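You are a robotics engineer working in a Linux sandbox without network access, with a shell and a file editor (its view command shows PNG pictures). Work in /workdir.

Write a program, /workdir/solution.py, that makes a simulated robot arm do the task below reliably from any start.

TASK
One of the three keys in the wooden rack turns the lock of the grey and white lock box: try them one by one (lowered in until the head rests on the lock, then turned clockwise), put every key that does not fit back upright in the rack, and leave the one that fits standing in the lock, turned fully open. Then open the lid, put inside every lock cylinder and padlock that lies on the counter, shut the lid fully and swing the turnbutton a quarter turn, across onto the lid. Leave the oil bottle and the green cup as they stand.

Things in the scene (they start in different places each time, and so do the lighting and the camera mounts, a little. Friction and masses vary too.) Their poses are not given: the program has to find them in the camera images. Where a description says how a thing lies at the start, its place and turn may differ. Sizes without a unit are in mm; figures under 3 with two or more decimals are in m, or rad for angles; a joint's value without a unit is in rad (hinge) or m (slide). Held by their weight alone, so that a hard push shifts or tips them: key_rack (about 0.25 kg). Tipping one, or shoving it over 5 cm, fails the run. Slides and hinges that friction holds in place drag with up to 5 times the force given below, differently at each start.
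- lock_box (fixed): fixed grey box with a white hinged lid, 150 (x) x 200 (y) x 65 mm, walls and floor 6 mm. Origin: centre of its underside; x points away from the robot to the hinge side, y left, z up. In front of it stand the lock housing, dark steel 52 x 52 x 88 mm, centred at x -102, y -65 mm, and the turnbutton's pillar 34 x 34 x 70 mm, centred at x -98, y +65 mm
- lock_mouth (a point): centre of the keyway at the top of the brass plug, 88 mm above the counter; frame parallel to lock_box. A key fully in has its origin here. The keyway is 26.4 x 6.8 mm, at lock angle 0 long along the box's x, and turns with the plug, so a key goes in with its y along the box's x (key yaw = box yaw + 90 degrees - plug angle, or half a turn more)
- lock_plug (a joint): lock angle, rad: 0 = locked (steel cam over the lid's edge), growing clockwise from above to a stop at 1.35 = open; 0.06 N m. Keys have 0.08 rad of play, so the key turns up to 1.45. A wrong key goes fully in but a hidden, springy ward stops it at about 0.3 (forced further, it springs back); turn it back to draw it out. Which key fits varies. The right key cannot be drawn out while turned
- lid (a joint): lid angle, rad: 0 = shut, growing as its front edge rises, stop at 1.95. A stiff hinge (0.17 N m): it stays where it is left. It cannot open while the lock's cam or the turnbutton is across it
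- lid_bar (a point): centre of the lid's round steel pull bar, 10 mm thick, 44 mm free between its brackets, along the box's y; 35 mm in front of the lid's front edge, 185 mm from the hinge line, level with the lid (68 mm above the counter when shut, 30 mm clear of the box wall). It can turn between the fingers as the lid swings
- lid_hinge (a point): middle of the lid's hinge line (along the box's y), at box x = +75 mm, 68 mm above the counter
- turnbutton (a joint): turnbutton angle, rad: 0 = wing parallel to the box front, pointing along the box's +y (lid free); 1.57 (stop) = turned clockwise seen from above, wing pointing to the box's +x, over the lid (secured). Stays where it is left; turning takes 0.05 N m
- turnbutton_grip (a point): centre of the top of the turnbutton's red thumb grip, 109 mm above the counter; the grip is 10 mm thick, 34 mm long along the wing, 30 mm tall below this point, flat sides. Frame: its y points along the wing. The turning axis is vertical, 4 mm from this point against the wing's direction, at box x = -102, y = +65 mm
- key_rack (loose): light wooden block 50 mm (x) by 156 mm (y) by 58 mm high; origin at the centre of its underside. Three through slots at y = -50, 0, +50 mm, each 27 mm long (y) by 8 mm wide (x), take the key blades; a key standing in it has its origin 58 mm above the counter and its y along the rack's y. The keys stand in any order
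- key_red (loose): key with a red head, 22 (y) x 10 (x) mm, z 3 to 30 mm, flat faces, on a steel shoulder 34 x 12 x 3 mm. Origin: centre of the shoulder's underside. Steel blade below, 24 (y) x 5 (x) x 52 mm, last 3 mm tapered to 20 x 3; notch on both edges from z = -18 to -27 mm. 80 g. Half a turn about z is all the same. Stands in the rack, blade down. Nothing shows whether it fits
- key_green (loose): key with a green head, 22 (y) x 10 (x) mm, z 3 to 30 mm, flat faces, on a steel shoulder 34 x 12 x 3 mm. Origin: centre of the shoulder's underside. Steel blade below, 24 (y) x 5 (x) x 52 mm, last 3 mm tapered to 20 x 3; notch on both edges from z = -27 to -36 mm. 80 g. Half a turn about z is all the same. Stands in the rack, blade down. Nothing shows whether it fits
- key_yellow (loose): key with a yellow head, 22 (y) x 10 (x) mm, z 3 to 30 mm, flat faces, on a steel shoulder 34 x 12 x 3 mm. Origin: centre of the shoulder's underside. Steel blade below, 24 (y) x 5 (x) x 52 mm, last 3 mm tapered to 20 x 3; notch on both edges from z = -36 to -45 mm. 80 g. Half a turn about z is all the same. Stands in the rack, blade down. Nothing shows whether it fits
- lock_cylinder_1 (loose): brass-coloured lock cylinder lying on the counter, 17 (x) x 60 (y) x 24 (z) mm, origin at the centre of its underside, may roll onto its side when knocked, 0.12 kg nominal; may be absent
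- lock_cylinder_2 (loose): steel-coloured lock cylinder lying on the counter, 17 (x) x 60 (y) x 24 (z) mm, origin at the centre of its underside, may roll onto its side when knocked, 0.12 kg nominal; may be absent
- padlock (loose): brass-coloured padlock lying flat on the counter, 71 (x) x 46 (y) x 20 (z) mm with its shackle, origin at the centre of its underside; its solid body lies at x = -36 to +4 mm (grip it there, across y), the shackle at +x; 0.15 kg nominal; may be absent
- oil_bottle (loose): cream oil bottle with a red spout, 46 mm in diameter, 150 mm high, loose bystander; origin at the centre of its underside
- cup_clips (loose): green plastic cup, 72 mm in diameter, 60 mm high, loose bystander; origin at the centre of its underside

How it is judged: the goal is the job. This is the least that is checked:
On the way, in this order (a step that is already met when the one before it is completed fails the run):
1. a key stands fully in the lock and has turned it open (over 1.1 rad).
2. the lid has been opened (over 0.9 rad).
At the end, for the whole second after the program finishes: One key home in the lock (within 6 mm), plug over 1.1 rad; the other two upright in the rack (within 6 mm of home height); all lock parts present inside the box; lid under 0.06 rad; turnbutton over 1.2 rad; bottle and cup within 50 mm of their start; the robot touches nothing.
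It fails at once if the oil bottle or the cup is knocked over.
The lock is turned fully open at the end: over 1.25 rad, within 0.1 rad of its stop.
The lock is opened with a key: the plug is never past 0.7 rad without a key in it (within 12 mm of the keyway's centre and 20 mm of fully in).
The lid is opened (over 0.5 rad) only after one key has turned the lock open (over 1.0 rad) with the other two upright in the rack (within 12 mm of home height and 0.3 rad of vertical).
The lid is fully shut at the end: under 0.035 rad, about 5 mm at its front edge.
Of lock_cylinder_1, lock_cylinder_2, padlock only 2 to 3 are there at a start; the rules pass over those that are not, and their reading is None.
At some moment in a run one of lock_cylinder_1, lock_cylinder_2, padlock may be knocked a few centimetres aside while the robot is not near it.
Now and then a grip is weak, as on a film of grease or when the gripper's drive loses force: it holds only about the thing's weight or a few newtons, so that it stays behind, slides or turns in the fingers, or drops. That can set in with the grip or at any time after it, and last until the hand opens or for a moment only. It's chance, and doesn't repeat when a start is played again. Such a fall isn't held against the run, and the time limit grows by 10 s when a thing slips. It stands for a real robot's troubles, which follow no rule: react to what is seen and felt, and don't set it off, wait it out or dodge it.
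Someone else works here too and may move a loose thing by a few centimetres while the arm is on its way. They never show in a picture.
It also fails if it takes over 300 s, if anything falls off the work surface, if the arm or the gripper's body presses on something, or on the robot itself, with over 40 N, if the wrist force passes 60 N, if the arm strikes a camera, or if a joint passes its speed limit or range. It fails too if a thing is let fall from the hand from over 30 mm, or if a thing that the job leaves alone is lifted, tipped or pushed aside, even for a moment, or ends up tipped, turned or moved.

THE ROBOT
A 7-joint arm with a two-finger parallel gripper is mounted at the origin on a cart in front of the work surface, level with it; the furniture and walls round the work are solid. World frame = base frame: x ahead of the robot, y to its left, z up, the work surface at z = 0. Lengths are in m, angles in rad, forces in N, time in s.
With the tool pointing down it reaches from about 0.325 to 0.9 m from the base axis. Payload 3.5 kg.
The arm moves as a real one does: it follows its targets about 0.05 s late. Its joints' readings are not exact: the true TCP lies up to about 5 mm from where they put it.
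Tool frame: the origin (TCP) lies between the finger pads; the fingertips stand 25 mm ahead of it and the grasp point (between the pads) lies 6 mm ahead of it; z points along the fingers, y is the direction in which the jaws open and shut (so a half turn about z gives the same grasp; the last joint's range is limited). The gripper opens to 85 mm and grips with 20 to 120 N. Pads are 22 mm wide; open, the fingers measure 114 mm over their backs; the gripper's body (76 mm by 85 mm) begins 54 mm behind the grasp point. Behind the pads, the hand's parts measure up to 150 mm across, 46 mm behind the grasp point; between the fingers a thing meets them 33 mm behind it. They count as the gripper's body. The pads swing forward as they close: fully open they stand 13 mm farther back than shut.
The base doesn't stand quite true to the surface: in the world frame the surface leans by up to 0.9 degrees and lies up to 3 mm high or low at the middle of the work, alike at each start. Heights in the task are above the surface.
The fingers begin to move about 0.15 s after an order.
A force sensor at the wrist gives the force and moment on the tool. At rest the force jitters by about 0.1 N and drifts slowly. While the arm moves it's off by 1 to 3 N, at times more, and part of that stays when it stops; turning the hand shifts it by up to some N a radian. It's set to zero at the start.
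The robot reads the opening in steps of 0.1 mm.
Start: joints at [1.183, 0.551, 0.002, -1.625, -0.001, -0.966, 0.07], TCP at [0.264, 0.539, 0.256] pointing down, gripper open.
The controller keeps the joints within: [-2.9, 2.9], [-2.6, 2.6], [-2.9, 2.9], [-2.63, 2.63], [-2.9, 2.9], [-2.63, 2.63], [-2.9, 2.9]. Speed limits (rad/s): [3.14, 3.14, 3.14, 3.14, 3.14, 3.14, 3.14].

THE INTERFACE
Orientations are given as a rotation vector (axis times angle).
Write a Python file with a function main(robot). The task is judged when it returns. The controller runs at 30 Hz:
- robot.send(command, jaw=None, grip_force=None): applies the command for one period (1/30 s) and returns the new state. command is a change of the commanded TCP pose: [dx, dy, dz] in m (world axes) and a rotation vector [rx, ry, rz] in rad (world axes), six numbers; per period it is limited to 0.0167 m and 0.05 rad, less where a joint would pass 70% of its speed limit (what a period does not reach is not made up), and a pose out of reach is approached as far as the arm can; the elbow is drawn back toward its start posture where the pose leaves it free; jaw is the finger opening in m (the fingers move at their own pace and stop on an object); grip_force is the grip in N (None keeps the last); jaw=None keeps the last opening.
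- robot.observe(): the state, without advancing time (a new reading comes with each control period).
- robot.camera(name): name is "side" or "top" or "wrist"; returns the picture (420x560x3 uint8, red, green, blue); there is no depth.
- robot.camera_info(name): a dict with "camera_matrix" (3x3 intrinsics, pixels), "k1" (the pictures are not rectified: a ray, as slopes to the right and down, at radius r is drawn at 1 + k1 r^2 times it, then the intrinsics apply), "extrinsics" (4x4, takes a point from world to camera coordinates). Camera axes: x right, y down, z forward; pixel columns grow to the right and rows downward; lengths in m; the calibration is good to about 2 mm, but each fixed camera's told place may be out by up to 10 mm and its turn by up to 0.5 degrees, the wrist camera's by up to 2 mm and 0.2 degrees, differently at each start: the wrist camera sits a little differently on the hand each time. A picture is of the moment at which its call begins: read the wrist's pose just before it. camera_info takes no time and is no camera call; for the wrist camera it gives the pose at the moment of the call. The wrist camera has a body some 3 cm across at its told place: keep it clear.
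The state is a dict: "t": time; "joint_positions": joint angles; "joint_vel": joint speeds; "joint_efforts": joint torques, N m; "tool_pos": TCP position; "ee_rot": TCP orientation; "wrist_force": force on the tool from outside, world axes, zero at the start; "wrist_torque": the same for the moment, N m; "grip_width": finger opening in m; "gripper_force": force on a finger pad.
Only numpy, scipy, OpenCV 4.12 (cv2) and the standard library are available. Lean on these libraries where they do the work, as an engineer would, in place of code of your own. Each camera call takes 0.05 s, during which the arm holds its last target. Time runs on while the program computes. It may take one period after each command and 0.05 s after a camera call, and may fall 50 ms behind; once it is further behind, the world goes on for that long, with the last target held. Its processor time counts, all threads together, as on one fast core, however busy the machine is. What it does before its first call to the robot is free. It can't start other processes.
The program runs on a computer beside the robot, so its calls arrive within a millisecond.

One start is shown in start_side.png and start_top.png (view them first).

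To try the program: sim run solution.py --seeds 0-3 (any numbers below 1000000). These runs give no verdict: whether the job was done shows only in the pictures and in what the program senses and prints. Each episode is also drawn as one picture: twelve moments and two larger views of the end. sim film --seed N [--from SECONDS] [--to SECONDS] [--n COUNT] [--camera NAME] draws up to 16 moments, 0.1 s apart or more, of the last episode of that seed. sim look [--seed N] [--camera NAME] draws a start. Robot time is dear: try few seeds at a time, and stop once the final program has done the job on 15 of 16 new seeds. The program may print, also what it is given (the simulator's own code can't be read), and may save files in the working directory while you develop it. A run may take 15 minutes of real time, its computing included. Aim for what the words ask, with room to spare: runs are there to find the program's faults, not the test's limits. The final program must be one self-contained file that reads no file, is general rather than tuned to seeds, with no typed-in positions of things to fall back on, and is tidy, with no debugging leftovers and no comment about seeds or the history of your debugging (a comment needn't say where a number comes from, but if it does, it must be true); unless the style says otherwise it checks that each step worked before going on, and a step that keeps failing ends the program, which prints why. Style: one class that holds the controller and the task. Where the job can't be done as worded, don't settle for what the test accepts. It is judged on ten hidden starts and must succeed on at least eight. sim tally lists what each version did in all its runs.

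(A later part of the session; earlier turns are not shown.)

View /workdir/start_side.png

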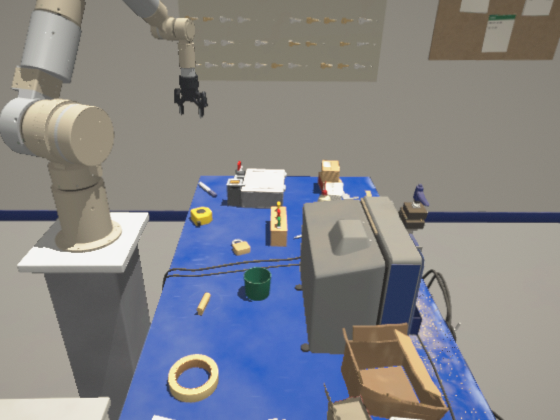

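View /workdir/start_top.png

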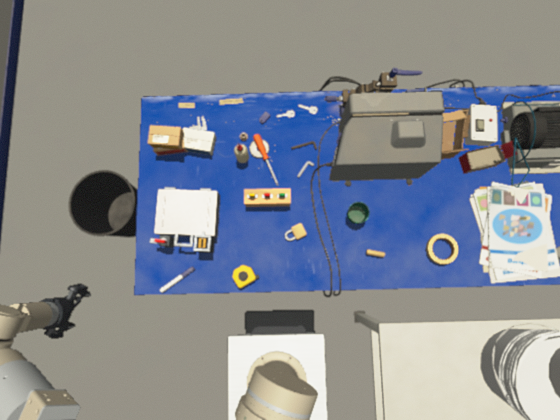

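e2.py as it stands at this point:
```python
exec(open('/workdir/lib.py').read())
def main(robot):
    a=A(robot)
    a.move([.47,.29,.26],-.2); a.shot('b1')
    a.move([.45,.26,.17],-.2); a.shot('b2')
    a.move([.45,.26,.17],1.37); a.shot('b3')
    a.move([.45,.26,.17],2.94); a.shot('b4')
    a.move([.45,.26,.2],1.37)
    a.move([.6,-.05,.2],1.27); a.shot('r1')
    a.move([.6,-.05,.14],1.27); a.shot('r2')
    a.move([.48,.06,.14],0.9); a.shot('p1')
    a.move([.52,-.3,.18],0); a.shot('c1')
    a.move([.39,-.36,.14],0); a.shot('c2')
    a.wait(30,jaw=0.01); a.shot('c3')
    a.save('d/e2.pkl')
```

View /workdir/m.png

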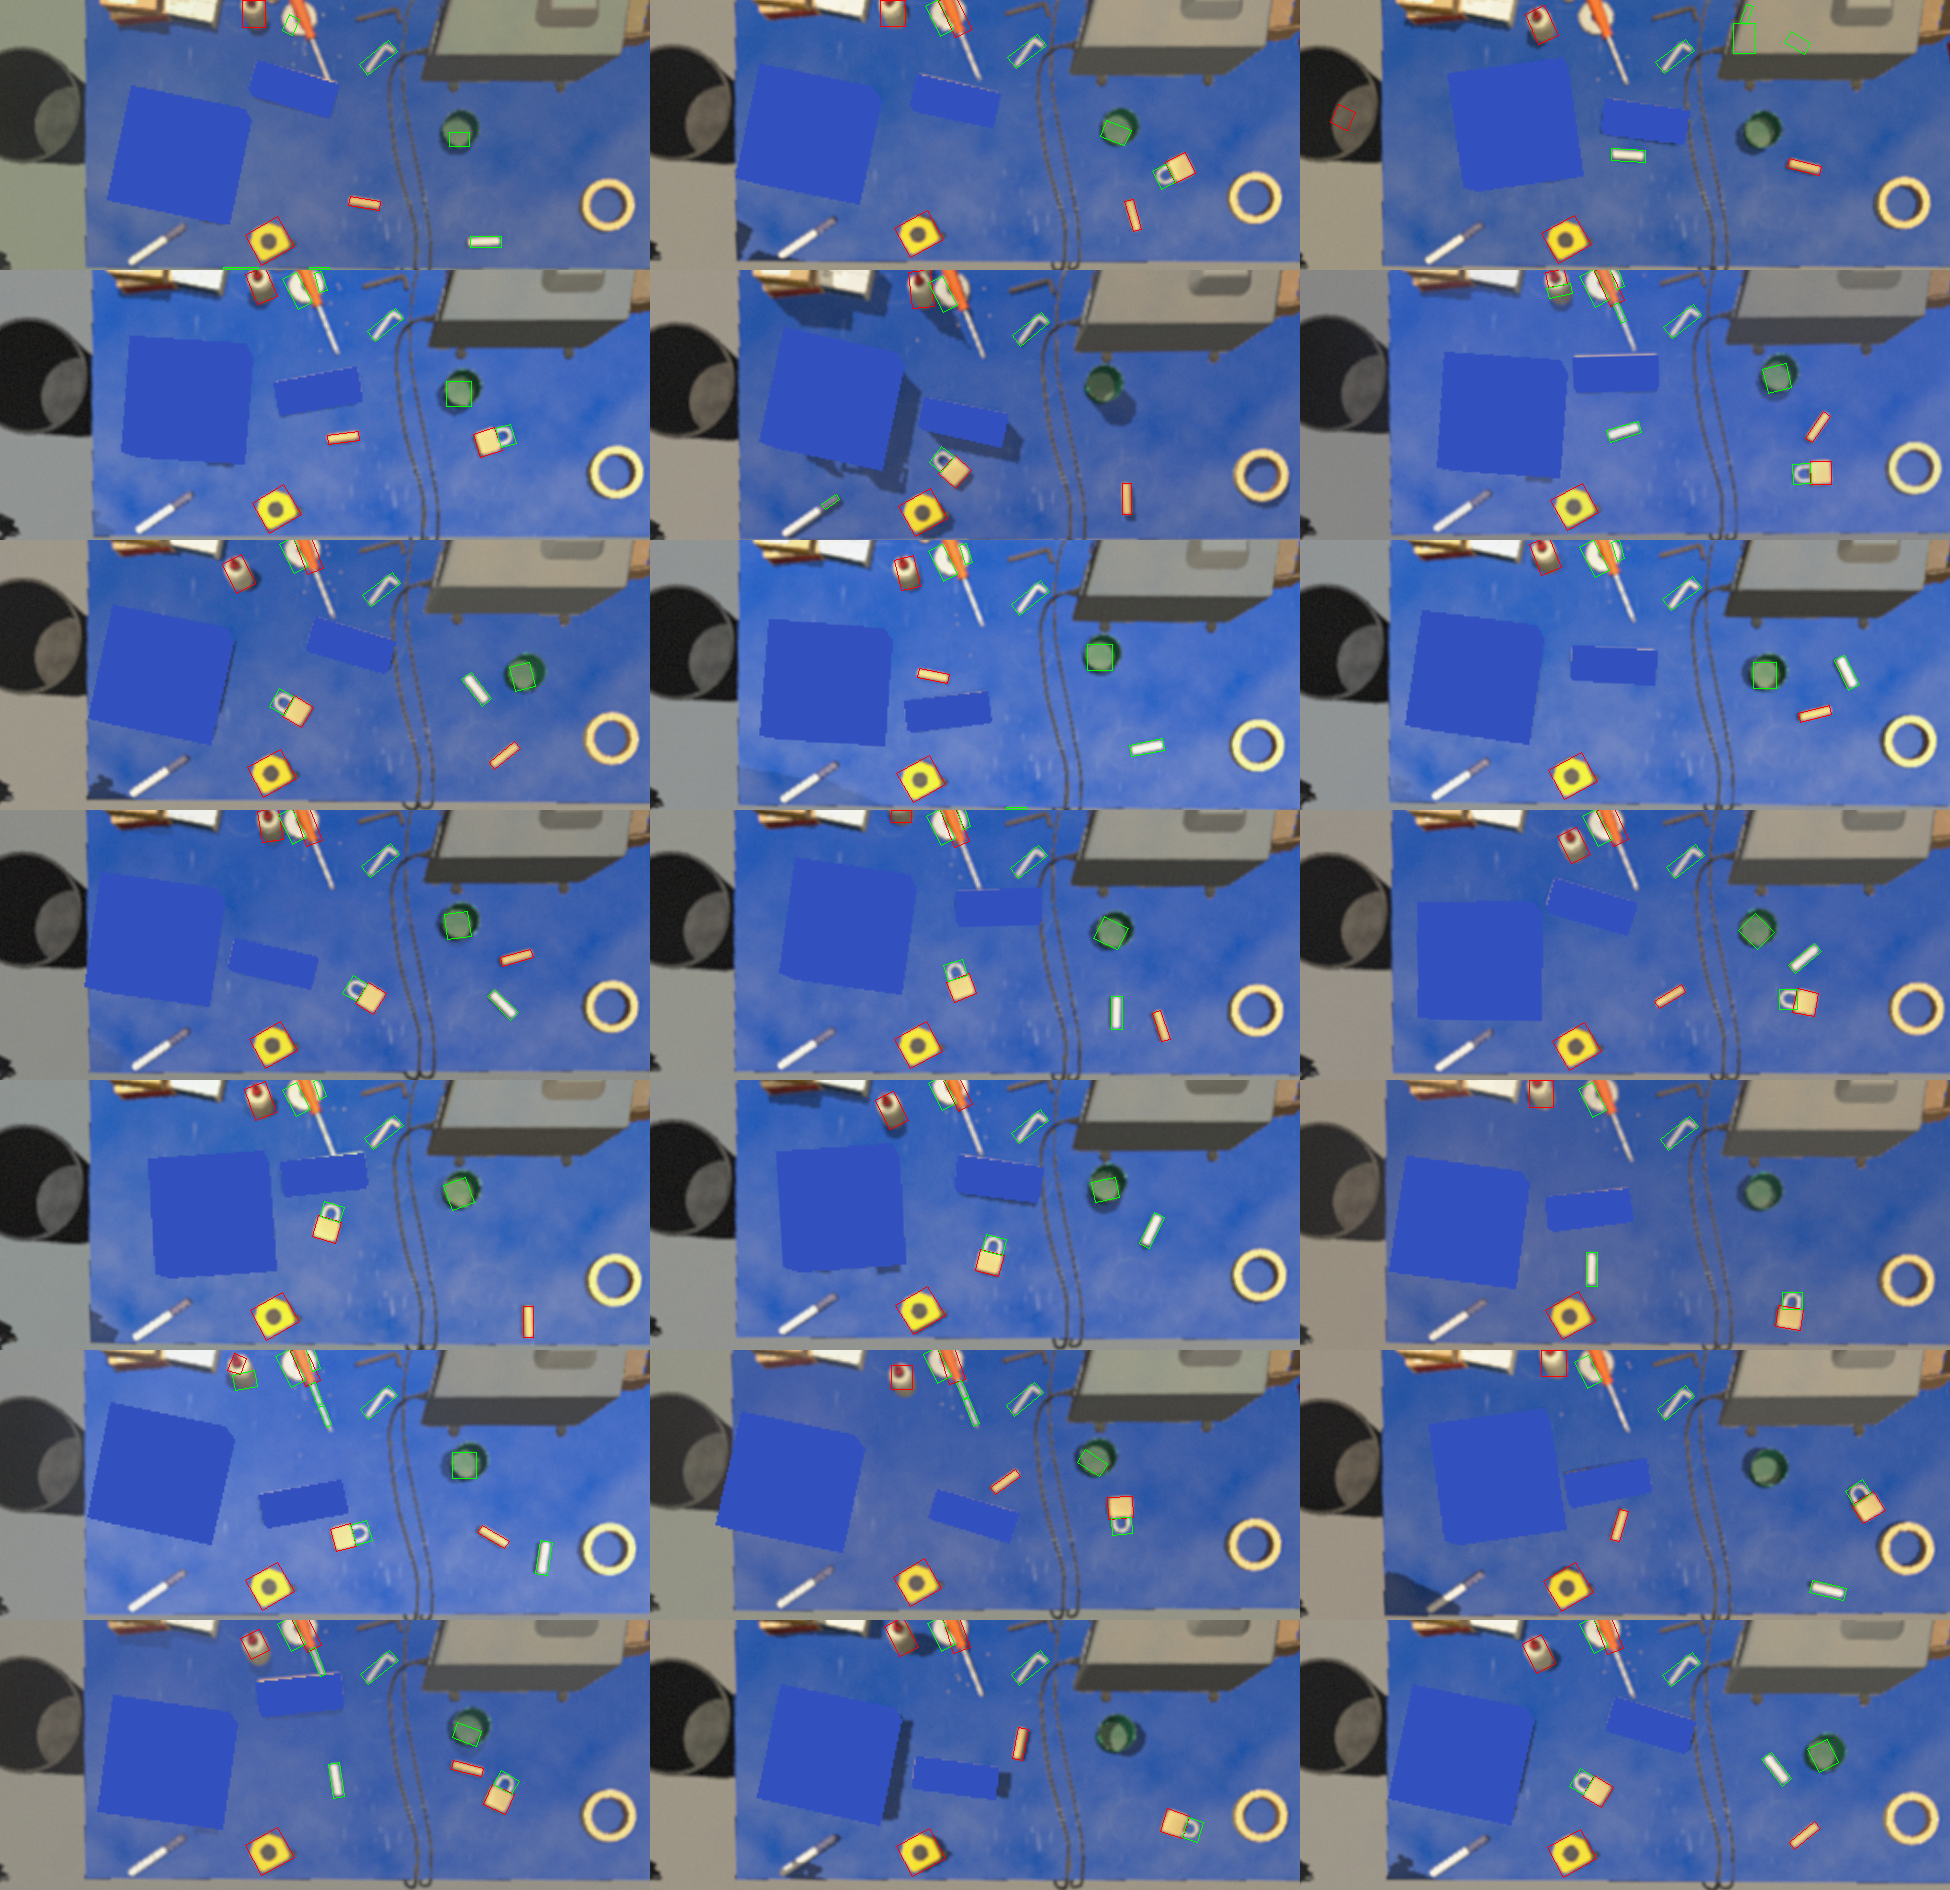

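```bash
cd /workdir; cat > t2.py <<'E'
exec(open('vis.py').read())
import pickle
np.set_printoptions(precision=4,suppress=True,linewidth=200)
L,S=pickle.load(open('d/e2.pkl','rb'))
V={n:make_view(im,i) for n,im,i,s in S}; M={n:Rotation.from_rotvec(s['ee_rot']).as_matrix() for n,im,i,s in S}
box=np.array([ 0.5549,  0.3044, -0.0052, -0.1941]); off=np.array([.0021,.0004])
ims=[]
for n in ['b1','b2','b3','b4']:
    v=V[n]._replace(eye=V[n].eye+M[n][:,:2]@off)
    g=place(box,plane([-.102,-.065,.088],.04,.04,.00016)); im=colours(v,g).astype('u1')[...,::-1].copy()
    for a,b in((.052,.052),(.0264,.0068),(.034,.021)):
        cv2.rectangle(im,(int(250-b/2/.00016),int(250-a/2/.00016)),(int(250+b/2/.00016),int(250+a/2/.00016)),(0,255,0))
    ims.append(im[:500,:500])
    for blk in (LID_BLOCK,HOUSING_BLOCK):
        o,nn=outline(blk,local(box,v.eye)); f,d=find_edges(v,is_thing,place(box,o),place([0,0,0,box[3]],nn),.004)
        print(n,[(int(f[i:i+16].sum()),round(float(np.median(d[i:i+16][f[i:i+16]]))*1e3,2) if f[i:i+16].any() else None) for i in range(0,64,16)])
cv2.imwrite('m.png',np.hstack(ims))
for ns in (['b1'],['b2'],['b3'],['b4'],['b1','b2','b3','b4'],['b2','b4']):
    print(ns,fit_blocks([V[n] for n in ns],[(is_warm,(0,0,.034,.021,.08,.088))],np.r_[place(box,[-.102,-.065,0]),box[3]],[.02,.02,.01,.1],[M[n] for n in ns] if len(ns)>1 else None))
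print(place(box,[-.102,-.065,0]))
E
python3 t2.py
```

View /workdir/m.png

```text
b1 [(0, None), (6, -0.05), (16, -0.14), (16, 0.34)]
b1 [(0, None), (16, -0.04), (12, -1.4), (16, 0.35)]
b2 [(0, None), (7, 0.07), (1, -0.15), (12, -0.23)]
b2 [(0, None), (15, 0.3), (16, 0.32), (16, -0.27)]
b3 [(3, 1.05), (7, 3.72), (0, None), (16, -0.48)]
b3 [(0, None), (16, 0.3), (1, -1.42), (16, 0.06)]
b4 [(0, None), (0, None), (9, -0.54), (12, -0.06)]
b4 [(0, None), (16, -0.96), (8, 0.22), (15, -0.01)]
['b1'] (array([ 0.4349,  0.2606, -0.0197, -0.1971]), array([ 0., -0.]), np.float64(0.921875))
['b2'] (array([ 0.4374,  0.2619, -0.012 , -0.1827]), array([ 0., -0.]), np.float64(0.859375))
['b3'] (array([ 0.4402,  0.2563, -0.0174, -0.1839]), array([0., 0.]), np.float64(0.75))
['b4'] (array([ 0.4475,  0.2596, -0.0142, -0.1941]), array([-0.,  0.]), np.float64(0.75))
['b1', 'b2', 'b3', 'b4'] (array([ 0.4419,  0.2601, -0.0138, -0.1872]), array([0.0055, 0.0004]), np.float64(0.75))
['b2', 'b4'] (array([ 0.442 ,  0.2607, -0.0134, -0.1891]), array([0.0054, 0.0001]), np.float64(0.875))
[ 0.4423  0.2603 -0.0052]
```

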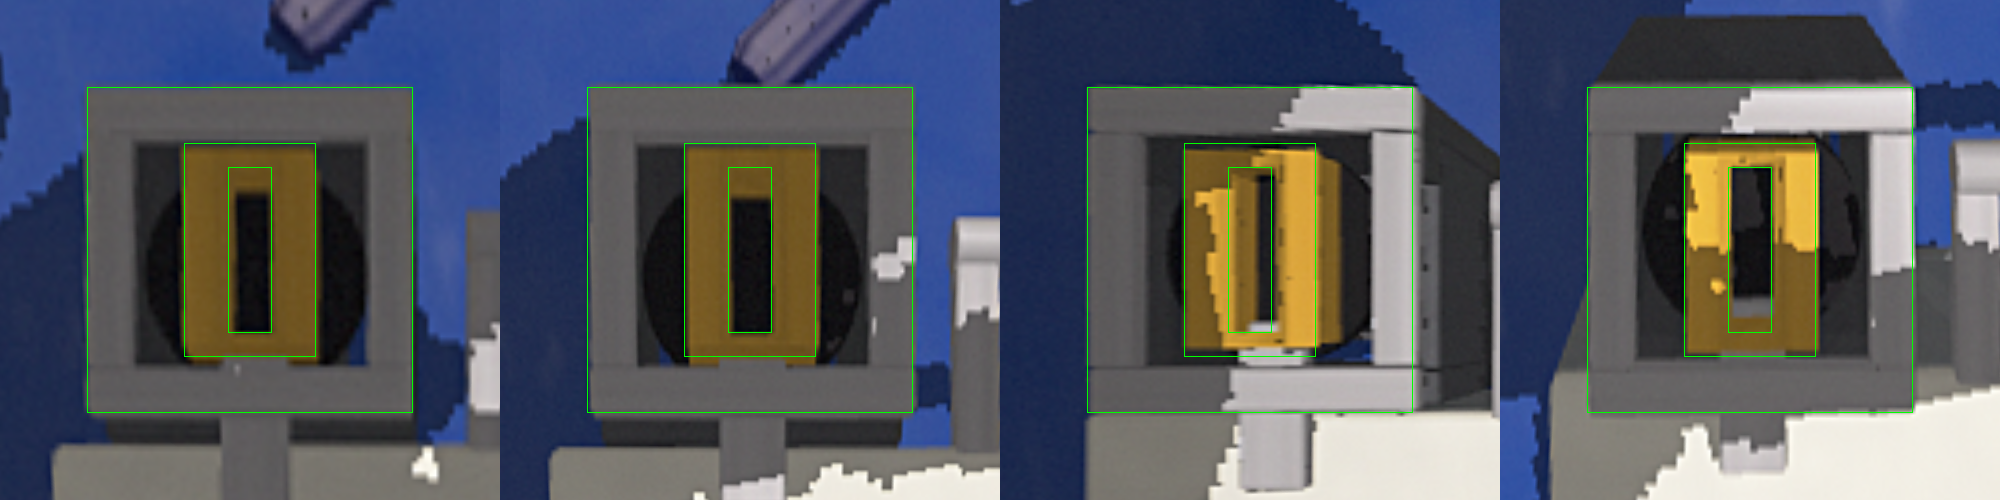

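```bash
cd /workdir; cat > e4.py <<'E'
exec(open('/workdir/lib.py').read())
exec(open('/workdir/vis.py').read())
def main(robot):
    a=A(robot)
    def go(p,yaw,v=.25):
        a.move(p,yaw,v)
        for k in range(2):
            a.wait(4); e=a.p-a.s['tool_pos']; robot.send(np.r_[e,0,0,0])
        a.wait(3)
    def push(d,v,lim,tag):
        F0=np.mean([s['wrist_force'] for s in a.log[-3:]],0); p0=a.p.copy()
        for i in range(int(d/v*30)):
            a.step(a.p-[0,0,v/30]); F=a.s['wrist_force']-F0
            if i%6==0 or np.linalg.norm(F)>2: print(tag,a.p[2].round(4),a.s['tool_pos'][2].round(4),F)
            if F[2]>lim: break
        for i in range(5): a.step(); print(tag,a.p[2].round(4),a.s['tool_pos'][2].round(4),a.s['wrist_force']-F0)
    def turn(y0,y1,lim,w=.4):
        T0=a.s['wrist_torque'].copy();F0=a.s['wrist_force'].copy()
        for i,y in enumerate(np.arange(y0,y1,np.sign(y1-y0)*w/30)):
            a.step(None,down(y)); T=a.s['wrist_torque']-T0
            m=R.from_rotvec(a.s['ee_rot']).as_matrix()
            if i%2==0: print('turn %.3f %.3f'%(y-box[3],np.arctan2(m[1,0],m[0,0])-box[3]),T,a.s['wrist_force']-F0,a.s['grip_width'])
            if abs(T[2])>lim: break
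        return y
    box=np.array([ 0.5549,  0.3044, -0.0052, -0.1941]); rack=np.array([0.5948,-0.0517,0.0009,-0.2845]); ry=rack[3]+np.pi/2
    rack[:3]+=.0021*heading(ry)+.0004*heading(ry-np.pi/2)
    a.step(jaw=.035)
    k=place(rack,[0,.05,.058]); go(k+[0,0,.12],ry); go(k+[0,0,.033],ry,.1); a.shot('k0')
    a.wait(25,jaw=0,grip_force=60); print(a.s); a.shot('k1')
    go(k+[0,0,.133],ry,.1); a.shot('k2')
    m=place(box,[-.102,-.065,.088]); go(m+[0,0,.1],box[3]); a.shot('k3')
    push(.075,.02,6,'ins'); a.move(a.p+[0,0,.0015],box[3]); a.shot('k4')
    y=turn(box[3],box[3]-1.6,.7); a.shot('k5')
    if y>box[3]-1: turn(y,box[3]+.15,1.0)
    a.save('d/e4.pkl')
E
sim run e4.py --seeds 0; python3 -c "
import cv2,numpy as np
ims=[cv2.resize(cv2.imread(f'd/k{n}.png')[140:,140:420],None,fx=2,fy=2) for n in range(6)]
cv2.imwrite('m.png',np.vstack([np.hstack(ims[i:i+3]) for i in range(0,6,3)]))"
```

View /workdir/m.png

```text
seed 0: ran (21.5 s)
  peaks (forces smoothed over 0.04 s; joint_speed as a share of its limit): {'wrist_N': 20.63, 'joint_speed': 0.34}
  printed:
    k0 6.6 err [ 0.0671 -0.0696  0.2661] F [-0.9485  0.0888 -0.0783] [ 0.0128  0.0461 -0.0026] q [ 0.0653  0.7819 -0.0004 -1.7111 -0.0003 -0.6466 -1.2205] [ 0.0728  0.0013 -0.1175]
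    {'t': 7.4833, 'joint_positions': array([ 0.0658,  0.7827, -0.0021, -1.7099,  0.0015, -0.6464, -1.2224]), 'joint_vel': array([ 0.0023,  0.0005,  0.0005,  0.0021,  0.0027, -0.0017, -0.0029]), 'joint_efforts': array([  4.0164, -71.453 ,  -9.4931,  12.8302,   0.0364,  -0.3722,  -0.1299]), 'tool_pos': array([ 0.6103, -0.0022,  0.0921]), 'ee_rot': array([2.5128, 1.8824, 0.003 ]), 'wrist_force': array([-0.5926,  0.706 ,  3.7463]), 'wrist_torque': array([ 0.0782, -0.0133, -0.0014]), 'gripper_force': 60.712974071502686, 'grip_width': 0.008723}
    k1 7.5 err [ 0.4703 -0.376   0.1977] F [-0.5926  0.706   3.7463] [ 0.0782 -0.0133 -0.0014] q [ 0.0658  0.7827 -0.0021 -1.7099  0.0015 -0.6464 -1.2224] [ 0.0728  0.0013 -0.1175]
    k2 9.7 err [-0.186  -0.3416 -0.1098] F [-1.0197  0.0446 -1.0384] [0.0069 0.0515 0.0065] q [ 0.065   0.6419 -0.0006 -1.6572 -0.0002 -0.8413 -1.22  ] [ 0.0728  0.0013 -0.1175]
    k3 12.9 err [-0.1542  0.2332 -0.0666] F [ 3.1595 -3.6569 -0.7505] [-0.1093 -0.1007 -0.0465] q [ 0.8018  0.6141 -0.2778 -1.8354  0.2385 -0.7255  0.5876] [ 0.0728  0.0013 -0.1175]
    ins 0.1821 0.1828 [ 0.0848 -0.3858  0.3878]
    ins 0.1781 0.1793 [ 0.0209  0.0921 -0.1394]
    ins 0.1741 0.1751 [-0.5112  0.3155  0.4915]
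    ins 0.1701 0.1709 [-0.2522  0.0053 -0.2164]
    ins 0.1661 0.1669 [-0.4899 -0.395   0.0431]
    ins 0.1621 0.1629 [-0.3843  0.2639  0.2981]
    ins 0.1581 0.1589 [-0.2255  0.0022  0.1148]
    ins 0.1541 0.1549 [-0.4878  0.0172 -0.448 ]
    ins 0.1501 0.1508 [-0.6756 -0.2975 -0.0898]
    ins 0.1461 0.1468 [-1.4391  0.215  -0.113 ]
    ins 0.1421 0.1429 [-1.1871 -0.0215  0.2212]
    ins 0.1381 0.139 [ 0.541   0.0652 -0.1856]
    ins 0.1355 0.1365 [-1.1936 -0.1486  7.7458]
    ins 0.1355 0.1362 [-2.0224  0.0603 11.2215]
    ins 0.1355 0.1361 [-2.2846  0.1226 12.7697]
    ins 0.1355 0.136 [-2.3929  0.1103 13.3014]
    ins 0.1355 0.1359 [-2.377  -0.0353 13.3303]
    ins 0.1355 0.1359 [-2.5636  0.0565 13.2411]
    k4 16.2 err [ 0.0464  0.1939 -0.2596] F [ 3.5733 -3.555   0.9169] [-0.1168 -0.2029 -0.046 ] q [ 0.7037  0.6399 -0.1306 -1.9122  0.1357 -0.5987  0.6811] [ 0.0728  0.0013 -0.1175]
    turn 0.000 -0.000 [-0.0017  0.0302  0.0038] [-0.2218 -0.0063 -0.4745] 0.008723
    turn -0.027 -0.010 [0.0296 0.1631 0.0074] [-1.1464 -0.3971 -1.7564] 0.008723
    turn -0.053 -0.035 [0.1025 0.0629 0.0016] [-0.9977 -0.2235 -1.7979] 0.008723
    turn -0.080 -0.061 [0.2365 0.0725 0.009 ] [-0.3095  1.522  -1.2119] 0.008723
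    turn -0.107 -0.087 [0.2125 0.0617 0.11  ] [-0.3519  0.626  -1.6189] 0.008723
    turn -0.133 -0.112 [0.1971 0.0572 0.2293] [-0.1647  0.414  -0.9043] 0.008723
    turn -0.160 -0.139 [0.1676 0.0431 0.2218] [-0.2212  1.157  -1.2882] 0.008723
    turn -0.187 -0.165 [0.1701 0.0416 0.2237] [-0.2784  0.3077 -0.9968] 0.008723
    turn -0.213 -0.192 [0.1668 0.0406 0.2239] [ 0.2329 -0.1682 -0.7217] 0.008723
    turn -0.240 -0.219 [0.1459 0.0402 0.2182] [ 0.0038 -0.2152 -1.4115] 0.008723
    turn -0.267 -0.245 [0.126  0.0456 0.239 ] [ 0.2438 -0.1435 -0.6853] 0.008723
    turn -0.293 -0.272 [0.1019 0.0491 0.2587] [ 0.3353 -0.6942 -0.4811] 0.008723
    turn -0.320 -0.298 [0.085  0.0545 0.2955] [0.0515 0.1806 0.2024] 0.008723
    turn -0.347 -0.324 [0.0475 0.0521 0.3447] [-0.4966 -0.0851 -0.6711] 0.008723
    turn -0.373 -0.350 [0.0324 0.0575 0.4012] [-0.3818 -0.5861 -0.3054] 0.008723
    turn -0.400 -0.378 [0.3012 0.3184 0.2905] [-1.2607 -0.7355  3.4071] 0.008723
    turn -0.427 -0.404 [0.1703 0.4164 0.345 ] [-1.2802 -1.7196  5.4269] 0.008723
    turn -0.453 -0.432 [-0.0106  0.4975  0.2463] [-2.3489 -1.2082  8.7766] 0.008723
    turn -0.480 -0.458 [0.0107 0.5389 0.2864] [-2.1956 -0.4784  9.8978] 0.008723
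    turn -0.507 -0.484 [-0.0587  0.5303  0.3013] [-2.3361 -1.1871 10.6739] 0.008723
    turn -0.533 -0.511 [-0.0807  0.5583  0.3087] [-2.5446 -0.9912 11.3214] 0.008723
    turn -0.560 -0.537 [-0.0972  0.5516  0.3636] [-3.8265 -1.0201 12.2041] 0.008723
    turn -0.587 -0.563 [-0.1163  0.5596  0.3858] [-3.1637 -1.7641 12.5575] 0.008723
    turn -0.613 -0.592 [-0.1946  0.5531  0.1752] [-2.6228 -2.3461 13.1282] 0.008723
    turn -0.640 -0.618 [0.0904 0.6387 0.2619] [-3.2656 -1.8941 14.4682] 0.008723
    turn -0.667 -0.644 [0.0613 0.6749 0.3229] [-4.5548 -2.0154 14.8015] 0.008723
    turn -0.693 -0.670 [0.0244 0.7101 0.3734] [-3.815  -2.7586 15.1374] 0.008723
    turn -0.720 -0.697 [-0.0134  0.7158  0.3437] [-3.6508 -2.7193 15.1753] 0.008723
    turn -0.747 -0.725 [0.1291 0.6991 0.2245] [-4.8203 -3.7233 14.9239] 0.008723
    turn -0.773 -0.751 [0.1462 0.6841 0.2926] [-5.4938 -3.8544 15.3864] 0.008723
    turn -0.800 -0.778 [-0.1826  0.7571  0.2548] [-4.4752 -2.552  17.9249] 0.008723
    turn -0.827 -0.804 [-0.1984  0.7249  0.2613] [-4.1082 -2.8725 18.658 ] 0.008723
    turn -0.853 -0.831 [-0.2236  0.723   0.3296] [-5.146  -3.0793 17.6835] 0.008723
    turn -0.880 -0.858 [-0.2523  0.7378  0.2206] [-5.1068 -3.2221 17.6204] 0.008723
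    turn -0.907 -0.884 [-0.2481  0.7647  0.2917] [-5.0005 -2.8732 18.0457] 0.008723
    turn -0.933 -0.910 [-0.2564  0.7785  0.422 ] [-5.0356 -2.9051 17.0011] 0.008723
    turn -0.960 -0.938 [-0.2313  0.7715  0.2264] [-4.8809 -3.2014 18.015 ] 0.008723
    turn -0.987 -0.964 [-0.2451  0.7524  0.3548] [-5.1577 -3.3455 18.4108] 0.008723
    turn -1.013 -0.992 [-0.2838  0.7809  0.1906] [-5.4694 -2.9964 17.9364] 0.008723
    turn -1.040 -1.018 [-0.2758  0.8082  0.2311] [-4.6384 -3.4302 18.0957] 0.008723
    turn -1.067 -1.043 [-0.3006  0.8172  0.371 ] [-5.0542 -3.9944 17.7331] 0.008723
    turn -1.093 -1.071 [-0.3079  0.7876  0.2277] [-5.4165 -4.1957 18.2044] 0.008723
    turn -1.120 -1.097 [-0.2943  0.8115  0.3413] [-5.9142 -4.0778 18.8368] 0.008723
    turn -1.147 -1.125 [-0.3117  0.8281  0.2206] [-6.3421 -4.0956 18.9964] 0.008723
    turn -1.173 -1.151 [-0.3065  0.8408  0.3086] [-6.6725 -3.9571 18.452 ] 0.008723
    turn -1.200 -1.177 [-0.3532  0.8351  0.2703] [-6.1177 -4.5866 18.1358] 0.008723
    turn -1.227 -1.205 [-0.3132  0.8636  0.2722] [-6.2155 -4.3086 17.9968] 0.008723
    turn -1.253 -1.230 [-0.3289  0.8417  0.4116] [-6.5675 -3.7099 18.5199] 0.008723
    turn -1.280 -1.258 [-0.3109  0.8924  0.2295] [-6.0114 -4.3515 18.8386] 0.008723
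    turn -1.307 -1.284 [-0.3279  0.8873  0.3611] [-5.5688 -4.1619 18.2758] 0.008723
    turn -1.333 -1.311 [-0.3411  0.8508  0.2465] [-6.5428 -3.7188 18.7842] 0.008723
    turn -1.360 -1.337 [-0.3747  0.8251  0.3647] [-7.3776 -4.5833 18.9738] 0.008723
    turn -1.387 -1.366 [-0.3915  0.8869  0.0804] [-6.3781 -4.3857 18.5719] 0.008723
    turn -1.413 -1.391 [-0.3782  0.8361  0.3101] [-7.6341 -4.9348 18.3016] 0.008723
    turn -1.440 -1.418 [-0.396   0.9359  0.2085] [-6.8558 -5.0195 19.1546] 0.008723
    turn -1.467 -1.445 [-0.4834  0.9121  0.2343] [-7.0915 -5.1864 19.1406] 0.008723
    turn -1.493 -1.470 [-0.4337  0.9522  0.4096] [-7.004  -5.2365 18.0131] 0.008723
    turn -1.520 -1.494 [-0.4971  0.8973  0.6686] [-6.0424 -5.4148 17.8116] 0.008723
    k5 20.1 err [0.1179 0.0715 1.5956] F [-3.5974 -9.0373 20.4358] [-0.5576  0.7695  0.7423] q [ 0.8101  0.6986 -0.3009 -1.8467  0.3235 -0.6454  2.015 ] [ 0.0728  0.0013 -0.1175]
seed 0 drawn, picture: /workdir/pics/film_23_0.png
1 run
```

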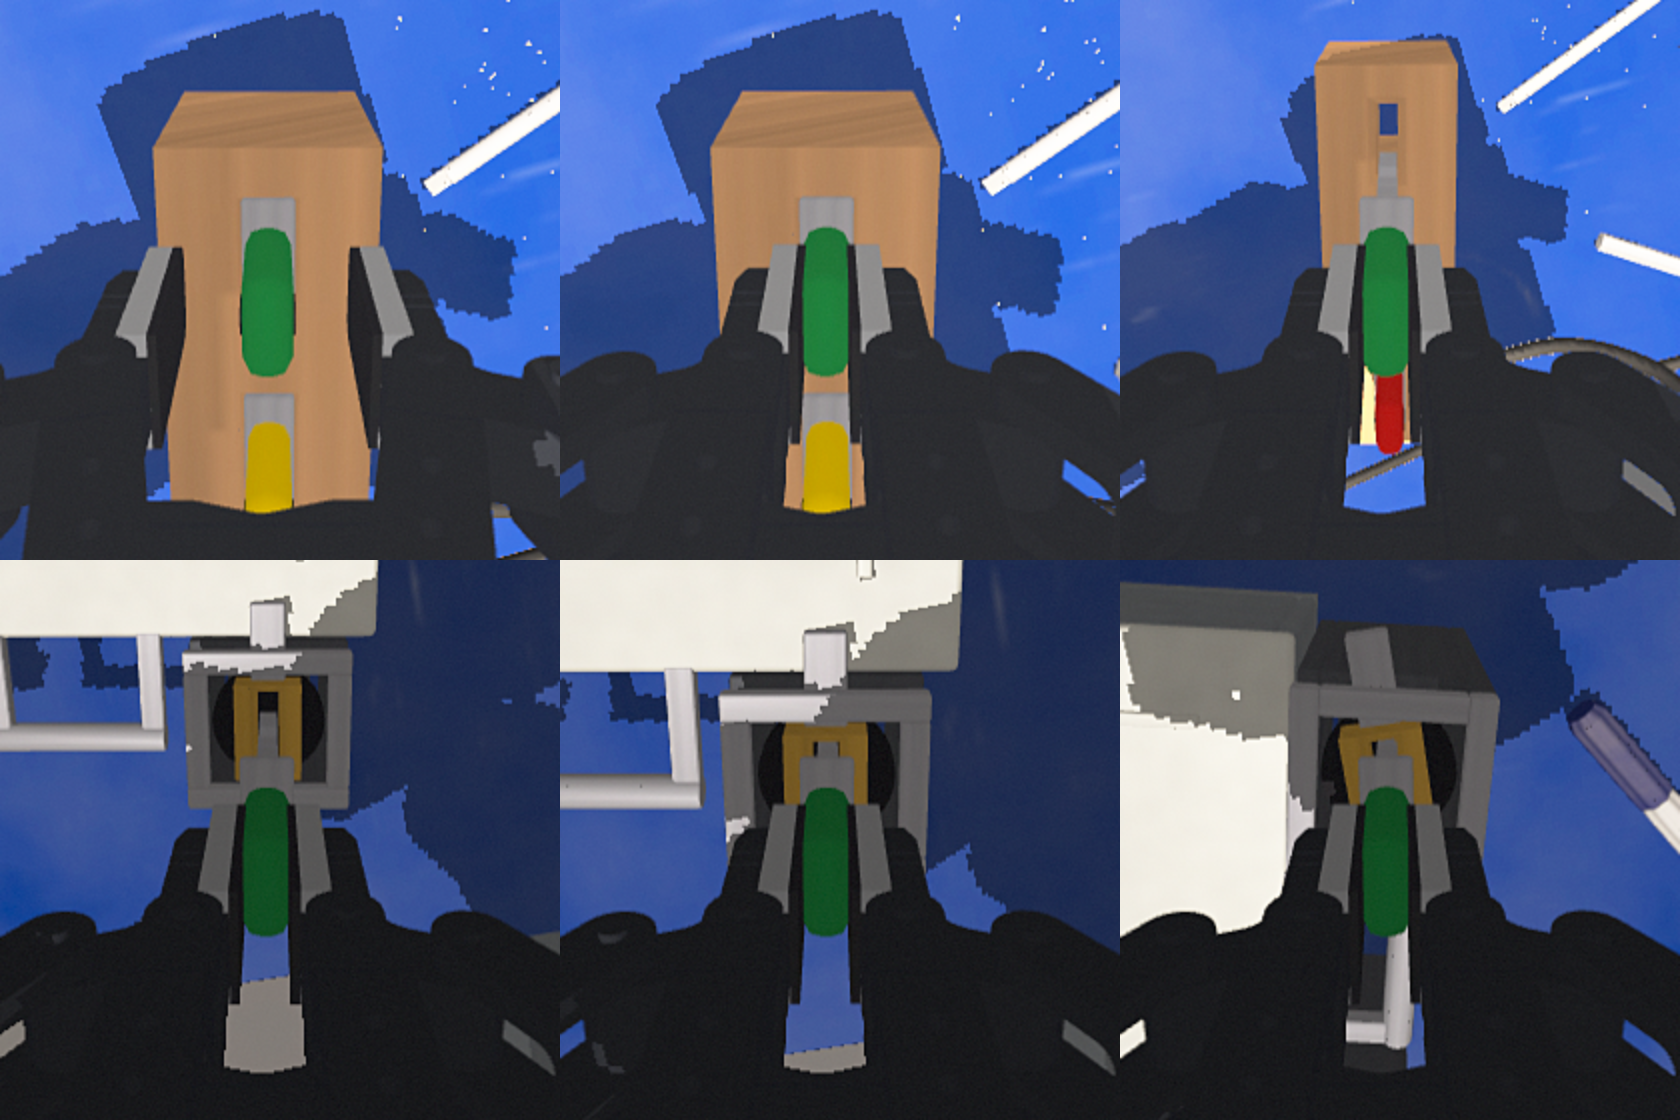

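```bash
cd /workdir; cat > t3.py <<'E'
exec(open('vis.py').read())
import pickle
np.set_printoptions(precision=3,suppress=True,linewidth=200)
L,S=pickle.load(open('d/e4.pkl','rb'))
Z=[s for s in L if 12.9<s['t']<16.2]
F0=np.mean([s['wrist_force'] for s in Z[:20]],0);T0=np.mean([s['wrist_torque'] for s in Z[:20]],0)
for s in Z[::3][:12]+Z[36:]: print(round(s['t'],2),(s['tool_pos']-s['cp'])*1e3,s['tool_pos'][2].round(4),s['wrist_force']-F0,s['wrist_torque']-T0)
box=np.array([ 0.5549,  0.3044, -0.0052, -0.1941]); off=np.array([.0021,.0004])
for n,im,i,s in S:
    v=make_view(im,i); M=Rotation.from_rotvec(s['ee_rot']).as_matrix()
    if n in('k3','k4'): print(fit_blocks([v._replace(eye=v.eye+M[:,:2]@off)],[(is_thing,LID_BLOCK),(is_thing,HOUSING_BLOCK)],box,[.02,.02,.01,.1]))
    v=v._replace(eye=v.eye+M[:,:2]@off)
    if n=='k2':
        im=cv2.resize(im[...,::-1],None,fx=4,fy=4,interpolation=cv2.INTER_CUBIC)
        for c in (corners(0,0,.034,.012,.03,.033),corners(0,0,.022,.01,.003,.03),corners(0,0,.024,.005,.082,.082),corners(0,0,.02,.003,.085,.085)):
            for p in project(v,c@M.T+s['tool_pos']): cv2.circle(im,tuple((p*4+1.5).astype(int).tolist()),2,(0,0,255),-1)
        cv2.imwrite('m.png',im[750:1450,900:1300])
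E
python3 t3.py
```

View /workdir/m.png

```text
12.92 [-0.089  0.097 -0.053] 0.1827 [ 0.097 -0.198 -0.188] [-0.002 -0.002 -0.005]
13.07 [0.021 0.289 1.213] 0.1827 [0.431 0.109 0.403] [-0.001  0.002  0.003]
13.17 [0.018 0.27  1.139] 0.1806 [-0.05  -0.171  0.221] [-0.005  0.003 -0.004]
13.27 [-0.13   0.345  1.176] 0.1786 [-0.385  0.312 -0.079] [-0.001  0.001 -0.001]
13.37 [-0.066  0.232  1.04 ] 0.1765 [ 0.029  0.002 -0.211] [-0.008 -0.001 -0.004]
13.47 [-0.092  0.212  0.891] 0.1744 [-0.435  0.2    0.248] [0.007 0.008 0.003]
13.57 [-0.101  0.199  0.821] 0.1723 [-0.305  0.173 -0.199] [-0.001 -0.002 -0.004]
13.67 [-0.106  0.201  0.789] 0.1703 [ 0.208 -0.247 -0.113] [ 0.001 -0.003 -0.003]
13.77 [-0.108  0.204  0.776] 0.1682 [-0.075 -0.199  0.643] [ 0.001 -0.    -0.005]
13.87 [-0.111  0.207  0.769] 0.1662 [-0.291 -0.186  0.183] [ 0.009 -0.005  0.007]
13.97 [-0.11   0.209  0.767] 0.1642 [-0.588 -0.14   0.645] [ 0.     0.007 -0.002]
14.07 [-0.113  0.21   0.76 ] 0.1622 [0.104 0.428 0.403] [0.005 0.001 0.002]
14.17 [-0.114  0.21   0.76 ] 0.1602 [-0.043  0.32   0.407] [ 0.004 -0.003  0.   ]
14.2 [-0.114  0.211  0.76 ] 0.1596 [0.103 0.03  0.106] [ 0.001 -0.004  0.001]
14.23 [-0.114  0.211  0.759] 0.1589 [-0.159 -0.11   0.08 ] [ 0.006 -0.004 -0.003]
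14.27 [-0.158  0.217  0.783] 0.1582 [-0.573 -0.49   0.225] [0.04  0.122 0.002]
14.3 [-0.288  0.188  0.745] 0.1575 [-0.242  0.116  0.076] [0.003 0.077 0.003]
14.33 [-0.278  0.221  0.719] 0.1569 [-0.216  0.055  0.384] [ 0.014  0.081 -0.004]
14.37 [-0.266  0.221  0.712] 0.1562 [-0.524 -0.028  0.084] [0.02  0.091 0.003]
14.4 [-0.283  0.201  0.712] 0.1555 [-0.04  -0.663 -0.111] [ 0.013  0.086 -0.006]
14.43 [-0.272  0.208  0.718] 0.1549 [-0.422 -0.095 -0.483] [0.021 0.112 0.005]
14.47 [-0.278  0.208  0.713] 0.1542 [-0.206 -0.151  0.406] [ 0.018  0.117 -0.001]
14.5 [-0.277  0.21   0.713] 0.1535 [-0.284  0.3    0.393] [0.03  0.131 0.   ]
14.53 [-0.276  0.213  0.714] 0.1528 [-0.165  0.165  0.402] [ 0.03   0.139 -0.003]
14.57 [-0.278  0.209  0.716] 0.1522 [-0.471 -0.398  0.348] [0.032 0.146 0.001]
14.6 [-0.278  0.213  0.717] 0.1515 [-0.624  0.26   0.193] [0.033 0.166 0.002]
14.63 [-0.281  0.211  0.715] 0.1508 [-0.609 -0.41  -0.124] [ 0.032  0.172 -0.002]
14.67 [-0.279  0.21   0.717] 0.1502 [-0.705 -0.192  0.181] [ 0.041  0.181 -0.002]
14.7 [-0.279  0.209  0.717] 0.1495 [-0.589  0.023 -0.12 ] [0.032 0.198 0.002]
14.73 [-0.283  0.211  0.717] 0.1489 [-0.832 -0.158  0.191] [ 0.047  0.207 -0.005]
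14.77 [-0.284  0.21   0.716] 0.1482 [-0.681  0.237  0.597] [0.046 0.21  0.009]
14.8 [-0.287  0.207  0.714] 0.1475 [-0.903 -0.03   0.425] [ 0.044  0.223 -0.003]
14.83 [-0.287  0.21   0.716] 0.1468 [-1.373  0.103 -0.148] [0.042 0.234 0.009]
14.87 [-0.291  0.21   0.714] 0.1462 [-1.218 -0.15  -0.407] [0.045 0.248 0.007]
14.9 [-0.285  0.207  0.714] 0.1455 [-1.297 -0.286 -0.069] [ 0.054  0.244 -0.003]
14.93 [-0.278  0.209  0.716] 0.1448 [-0.953 -0.162 -0.033] [0.053 0.249 0.009]
14.97 [-0.269  0.211  0.718] 0.1442 [-1.229  0.061  0.47 ] [0.053 0.257 0.002]
15.0 [-0.265  0.209  0.717] 0.1435 [-1.291 -0.167 -0.044] [0.049 0.269 0.005]
15.03 [-0.255  0.21   0.718] 0.1429 [-1.121 -0.134  0.187] [0.052 0.272 0.001]
15.07 [-0.247  0.212  0.721] 0.1422 [-1.261  0.274  0.502] [0.054 0.279 0.007]
15.1 [-0.234  0.212  0.725] 0.1415 [-1.159  0.58   0.66 ] [0.054 0.282 0.006]
15.13 [-0.216  0.215  0.727] 0.1409 [-1.773  0.322  0.251] [0.057 0.27  0.003]
15.17 [-0.166  0.219  0.734] 0.1402 [-1.447  0.422  0.255] [0.039 0.227 0.001]
15.2 [0.133 0.253 0.778] 0.1396 [ 0.174 -0.442 -0.091] [ 0.    -0.012 -0.004]
15.23 [0.431 0.295 0.859] 0.139 [ 0.607 -0.047 -0.22 ] [ 0.016 -0.035  0.001]
15.27 [0.466 0.233 0.893] 0.1384 [ 0.298 -0.234 -0.027] [-0.001 -0.009  0.001]
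15.3 [0.36  0.205 0.882] 0.1377 [-0.125 -0.279 -0.18 ] [-0.011  0.003 -0.003]
15.33 [0.266 0.217 0.854] 0.137 [-0.215  0.02  -0.457] [-0.003 -0.002 -0.001]
15.37 [0.264 0.219 0.985] 0.1365 [-1.127 -0.261  7.711] [-0.006  0.187  0.005]
15.4 [0.334 0.22  0.754] 0.1362 [-1.956 -0.052 11.187] [ 0.042  0.345 -0.001]
15.43 [0.357 0.216 0.595] 0.1361 [-2.218  0.01  12.735] [0.026 0.383 0.   ]
15.47 [0.385 0.225 0.508] 0.136 [-2.327 -0.002 13.267] [0.04  0.4   0.004]
15.5 [0.408 0.228 0.463] 0.1359 [-2.311 -0.148 13.296] [0.029 0.427 0.003]
15.53 [0.418 0.231 0.437] 0.1359 [-2.497 -0.056 13.206] [ 0.025  0.417 -0.003]
15.57 [0.419 0.232 0.404] 0.1359 [-2.304  0.003 12.917] [ 0.022  0.401 -0.001]
15.6 [0.419 0.232 0.339] 0.1359 [-2.316 -0.348 12.719] [0.021 0.395 0.   ]
15.63 [0.416 0.233 0.25 ] 0.1359 [-2.006 -0.048 11.97 ] [ 0.028  0.36  -0.007]
15.67 [0.41  0.235 0.145] 0.136 [-1.827 -0.072 11.04 ] [ 0.023  0.322 -0.003]
15.7 [0.405 0.231 0.04 ] 0.136 [-1.77  -0.059 10.246] [ 0.021  0.284 -0.   ]
15.73 [ 0.396  0.234 -0.067] 0.1361 [-1.324  0.035  9.138] [ 0.019  0.245 -0.002]
15.77 [ 0.385  0.233 -0.167] 0.1361 [-1.212 -0.217  8.103] [ 0.005  0.219 -0.002]
15.8 [ 0.377  0.232 -0.256] 0.1362 [-1.169  0.002  6.875] [ 0.004  0.202 -0.003]
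15.83 [ 0.366  0.236 -0.328] 0.1363 [-0.914  0.057  6.111] [ 0.002  0.186 -0.009]
15.87 [ 0.356  0.236 -0.384] 0.1364 [-0.905  0.05   5.153] [-0.002  0.154  0.003]
15.9 [ 0.349  0.237 -0.412] 0.1365 [-0.71  -0.16   4.438] [-0.009  0.146 -0.003]
15.93 [ 0.336  0.238 -0.419] 0.1365 [-0.522 -0.066  4.087] [-0.013  0.117 -0.001]
15.97 [ 0.317  0.236 -0.393] 0.1366 [-0.439 -0.037  3.38 ] [-0.011  0.073  0.002]
16.0 [ 0.293  0.237 -0.352] 0.1366 [-0.211 -0.119  3.258] [-0.008  0.029  0.005]
16.03 [ 0.272  0.236 -0.328] 0.1366 [-0.049 -0.183  3.102] [-0.007 -0.002  0.003]
16.07 [ 0.25   0.235 -0.315] 0.1367 [ 0.169 -0.266  2.684] [ 0.005 -0.035  0.004]
16.1 [ 0.233  0.231 -0.306] 0.1367 [ 0.453 -0.007  2.768] [ 0.009 -0.071 -0.002]
16.13 [ 0.215  0.23  -0.29 ] 0.1367 [ 0.267 -0.084  2.439] [ 0.002 -0.103 -0.004]
16.17 [ 0.198  0.23  -0.273] 0.1367 [ 0.479 -0.107  2.234] [ 0.014 -0.141  0.002]
(array([ 0.555,  0.305, -0.005, -0.195]), array([ 0., -0.]), np.float64(0.453125))
(array([ 0.555,  0.305, -0.005, -0.193]), array([-0., -0.]), np.float64(0.3671875))
```

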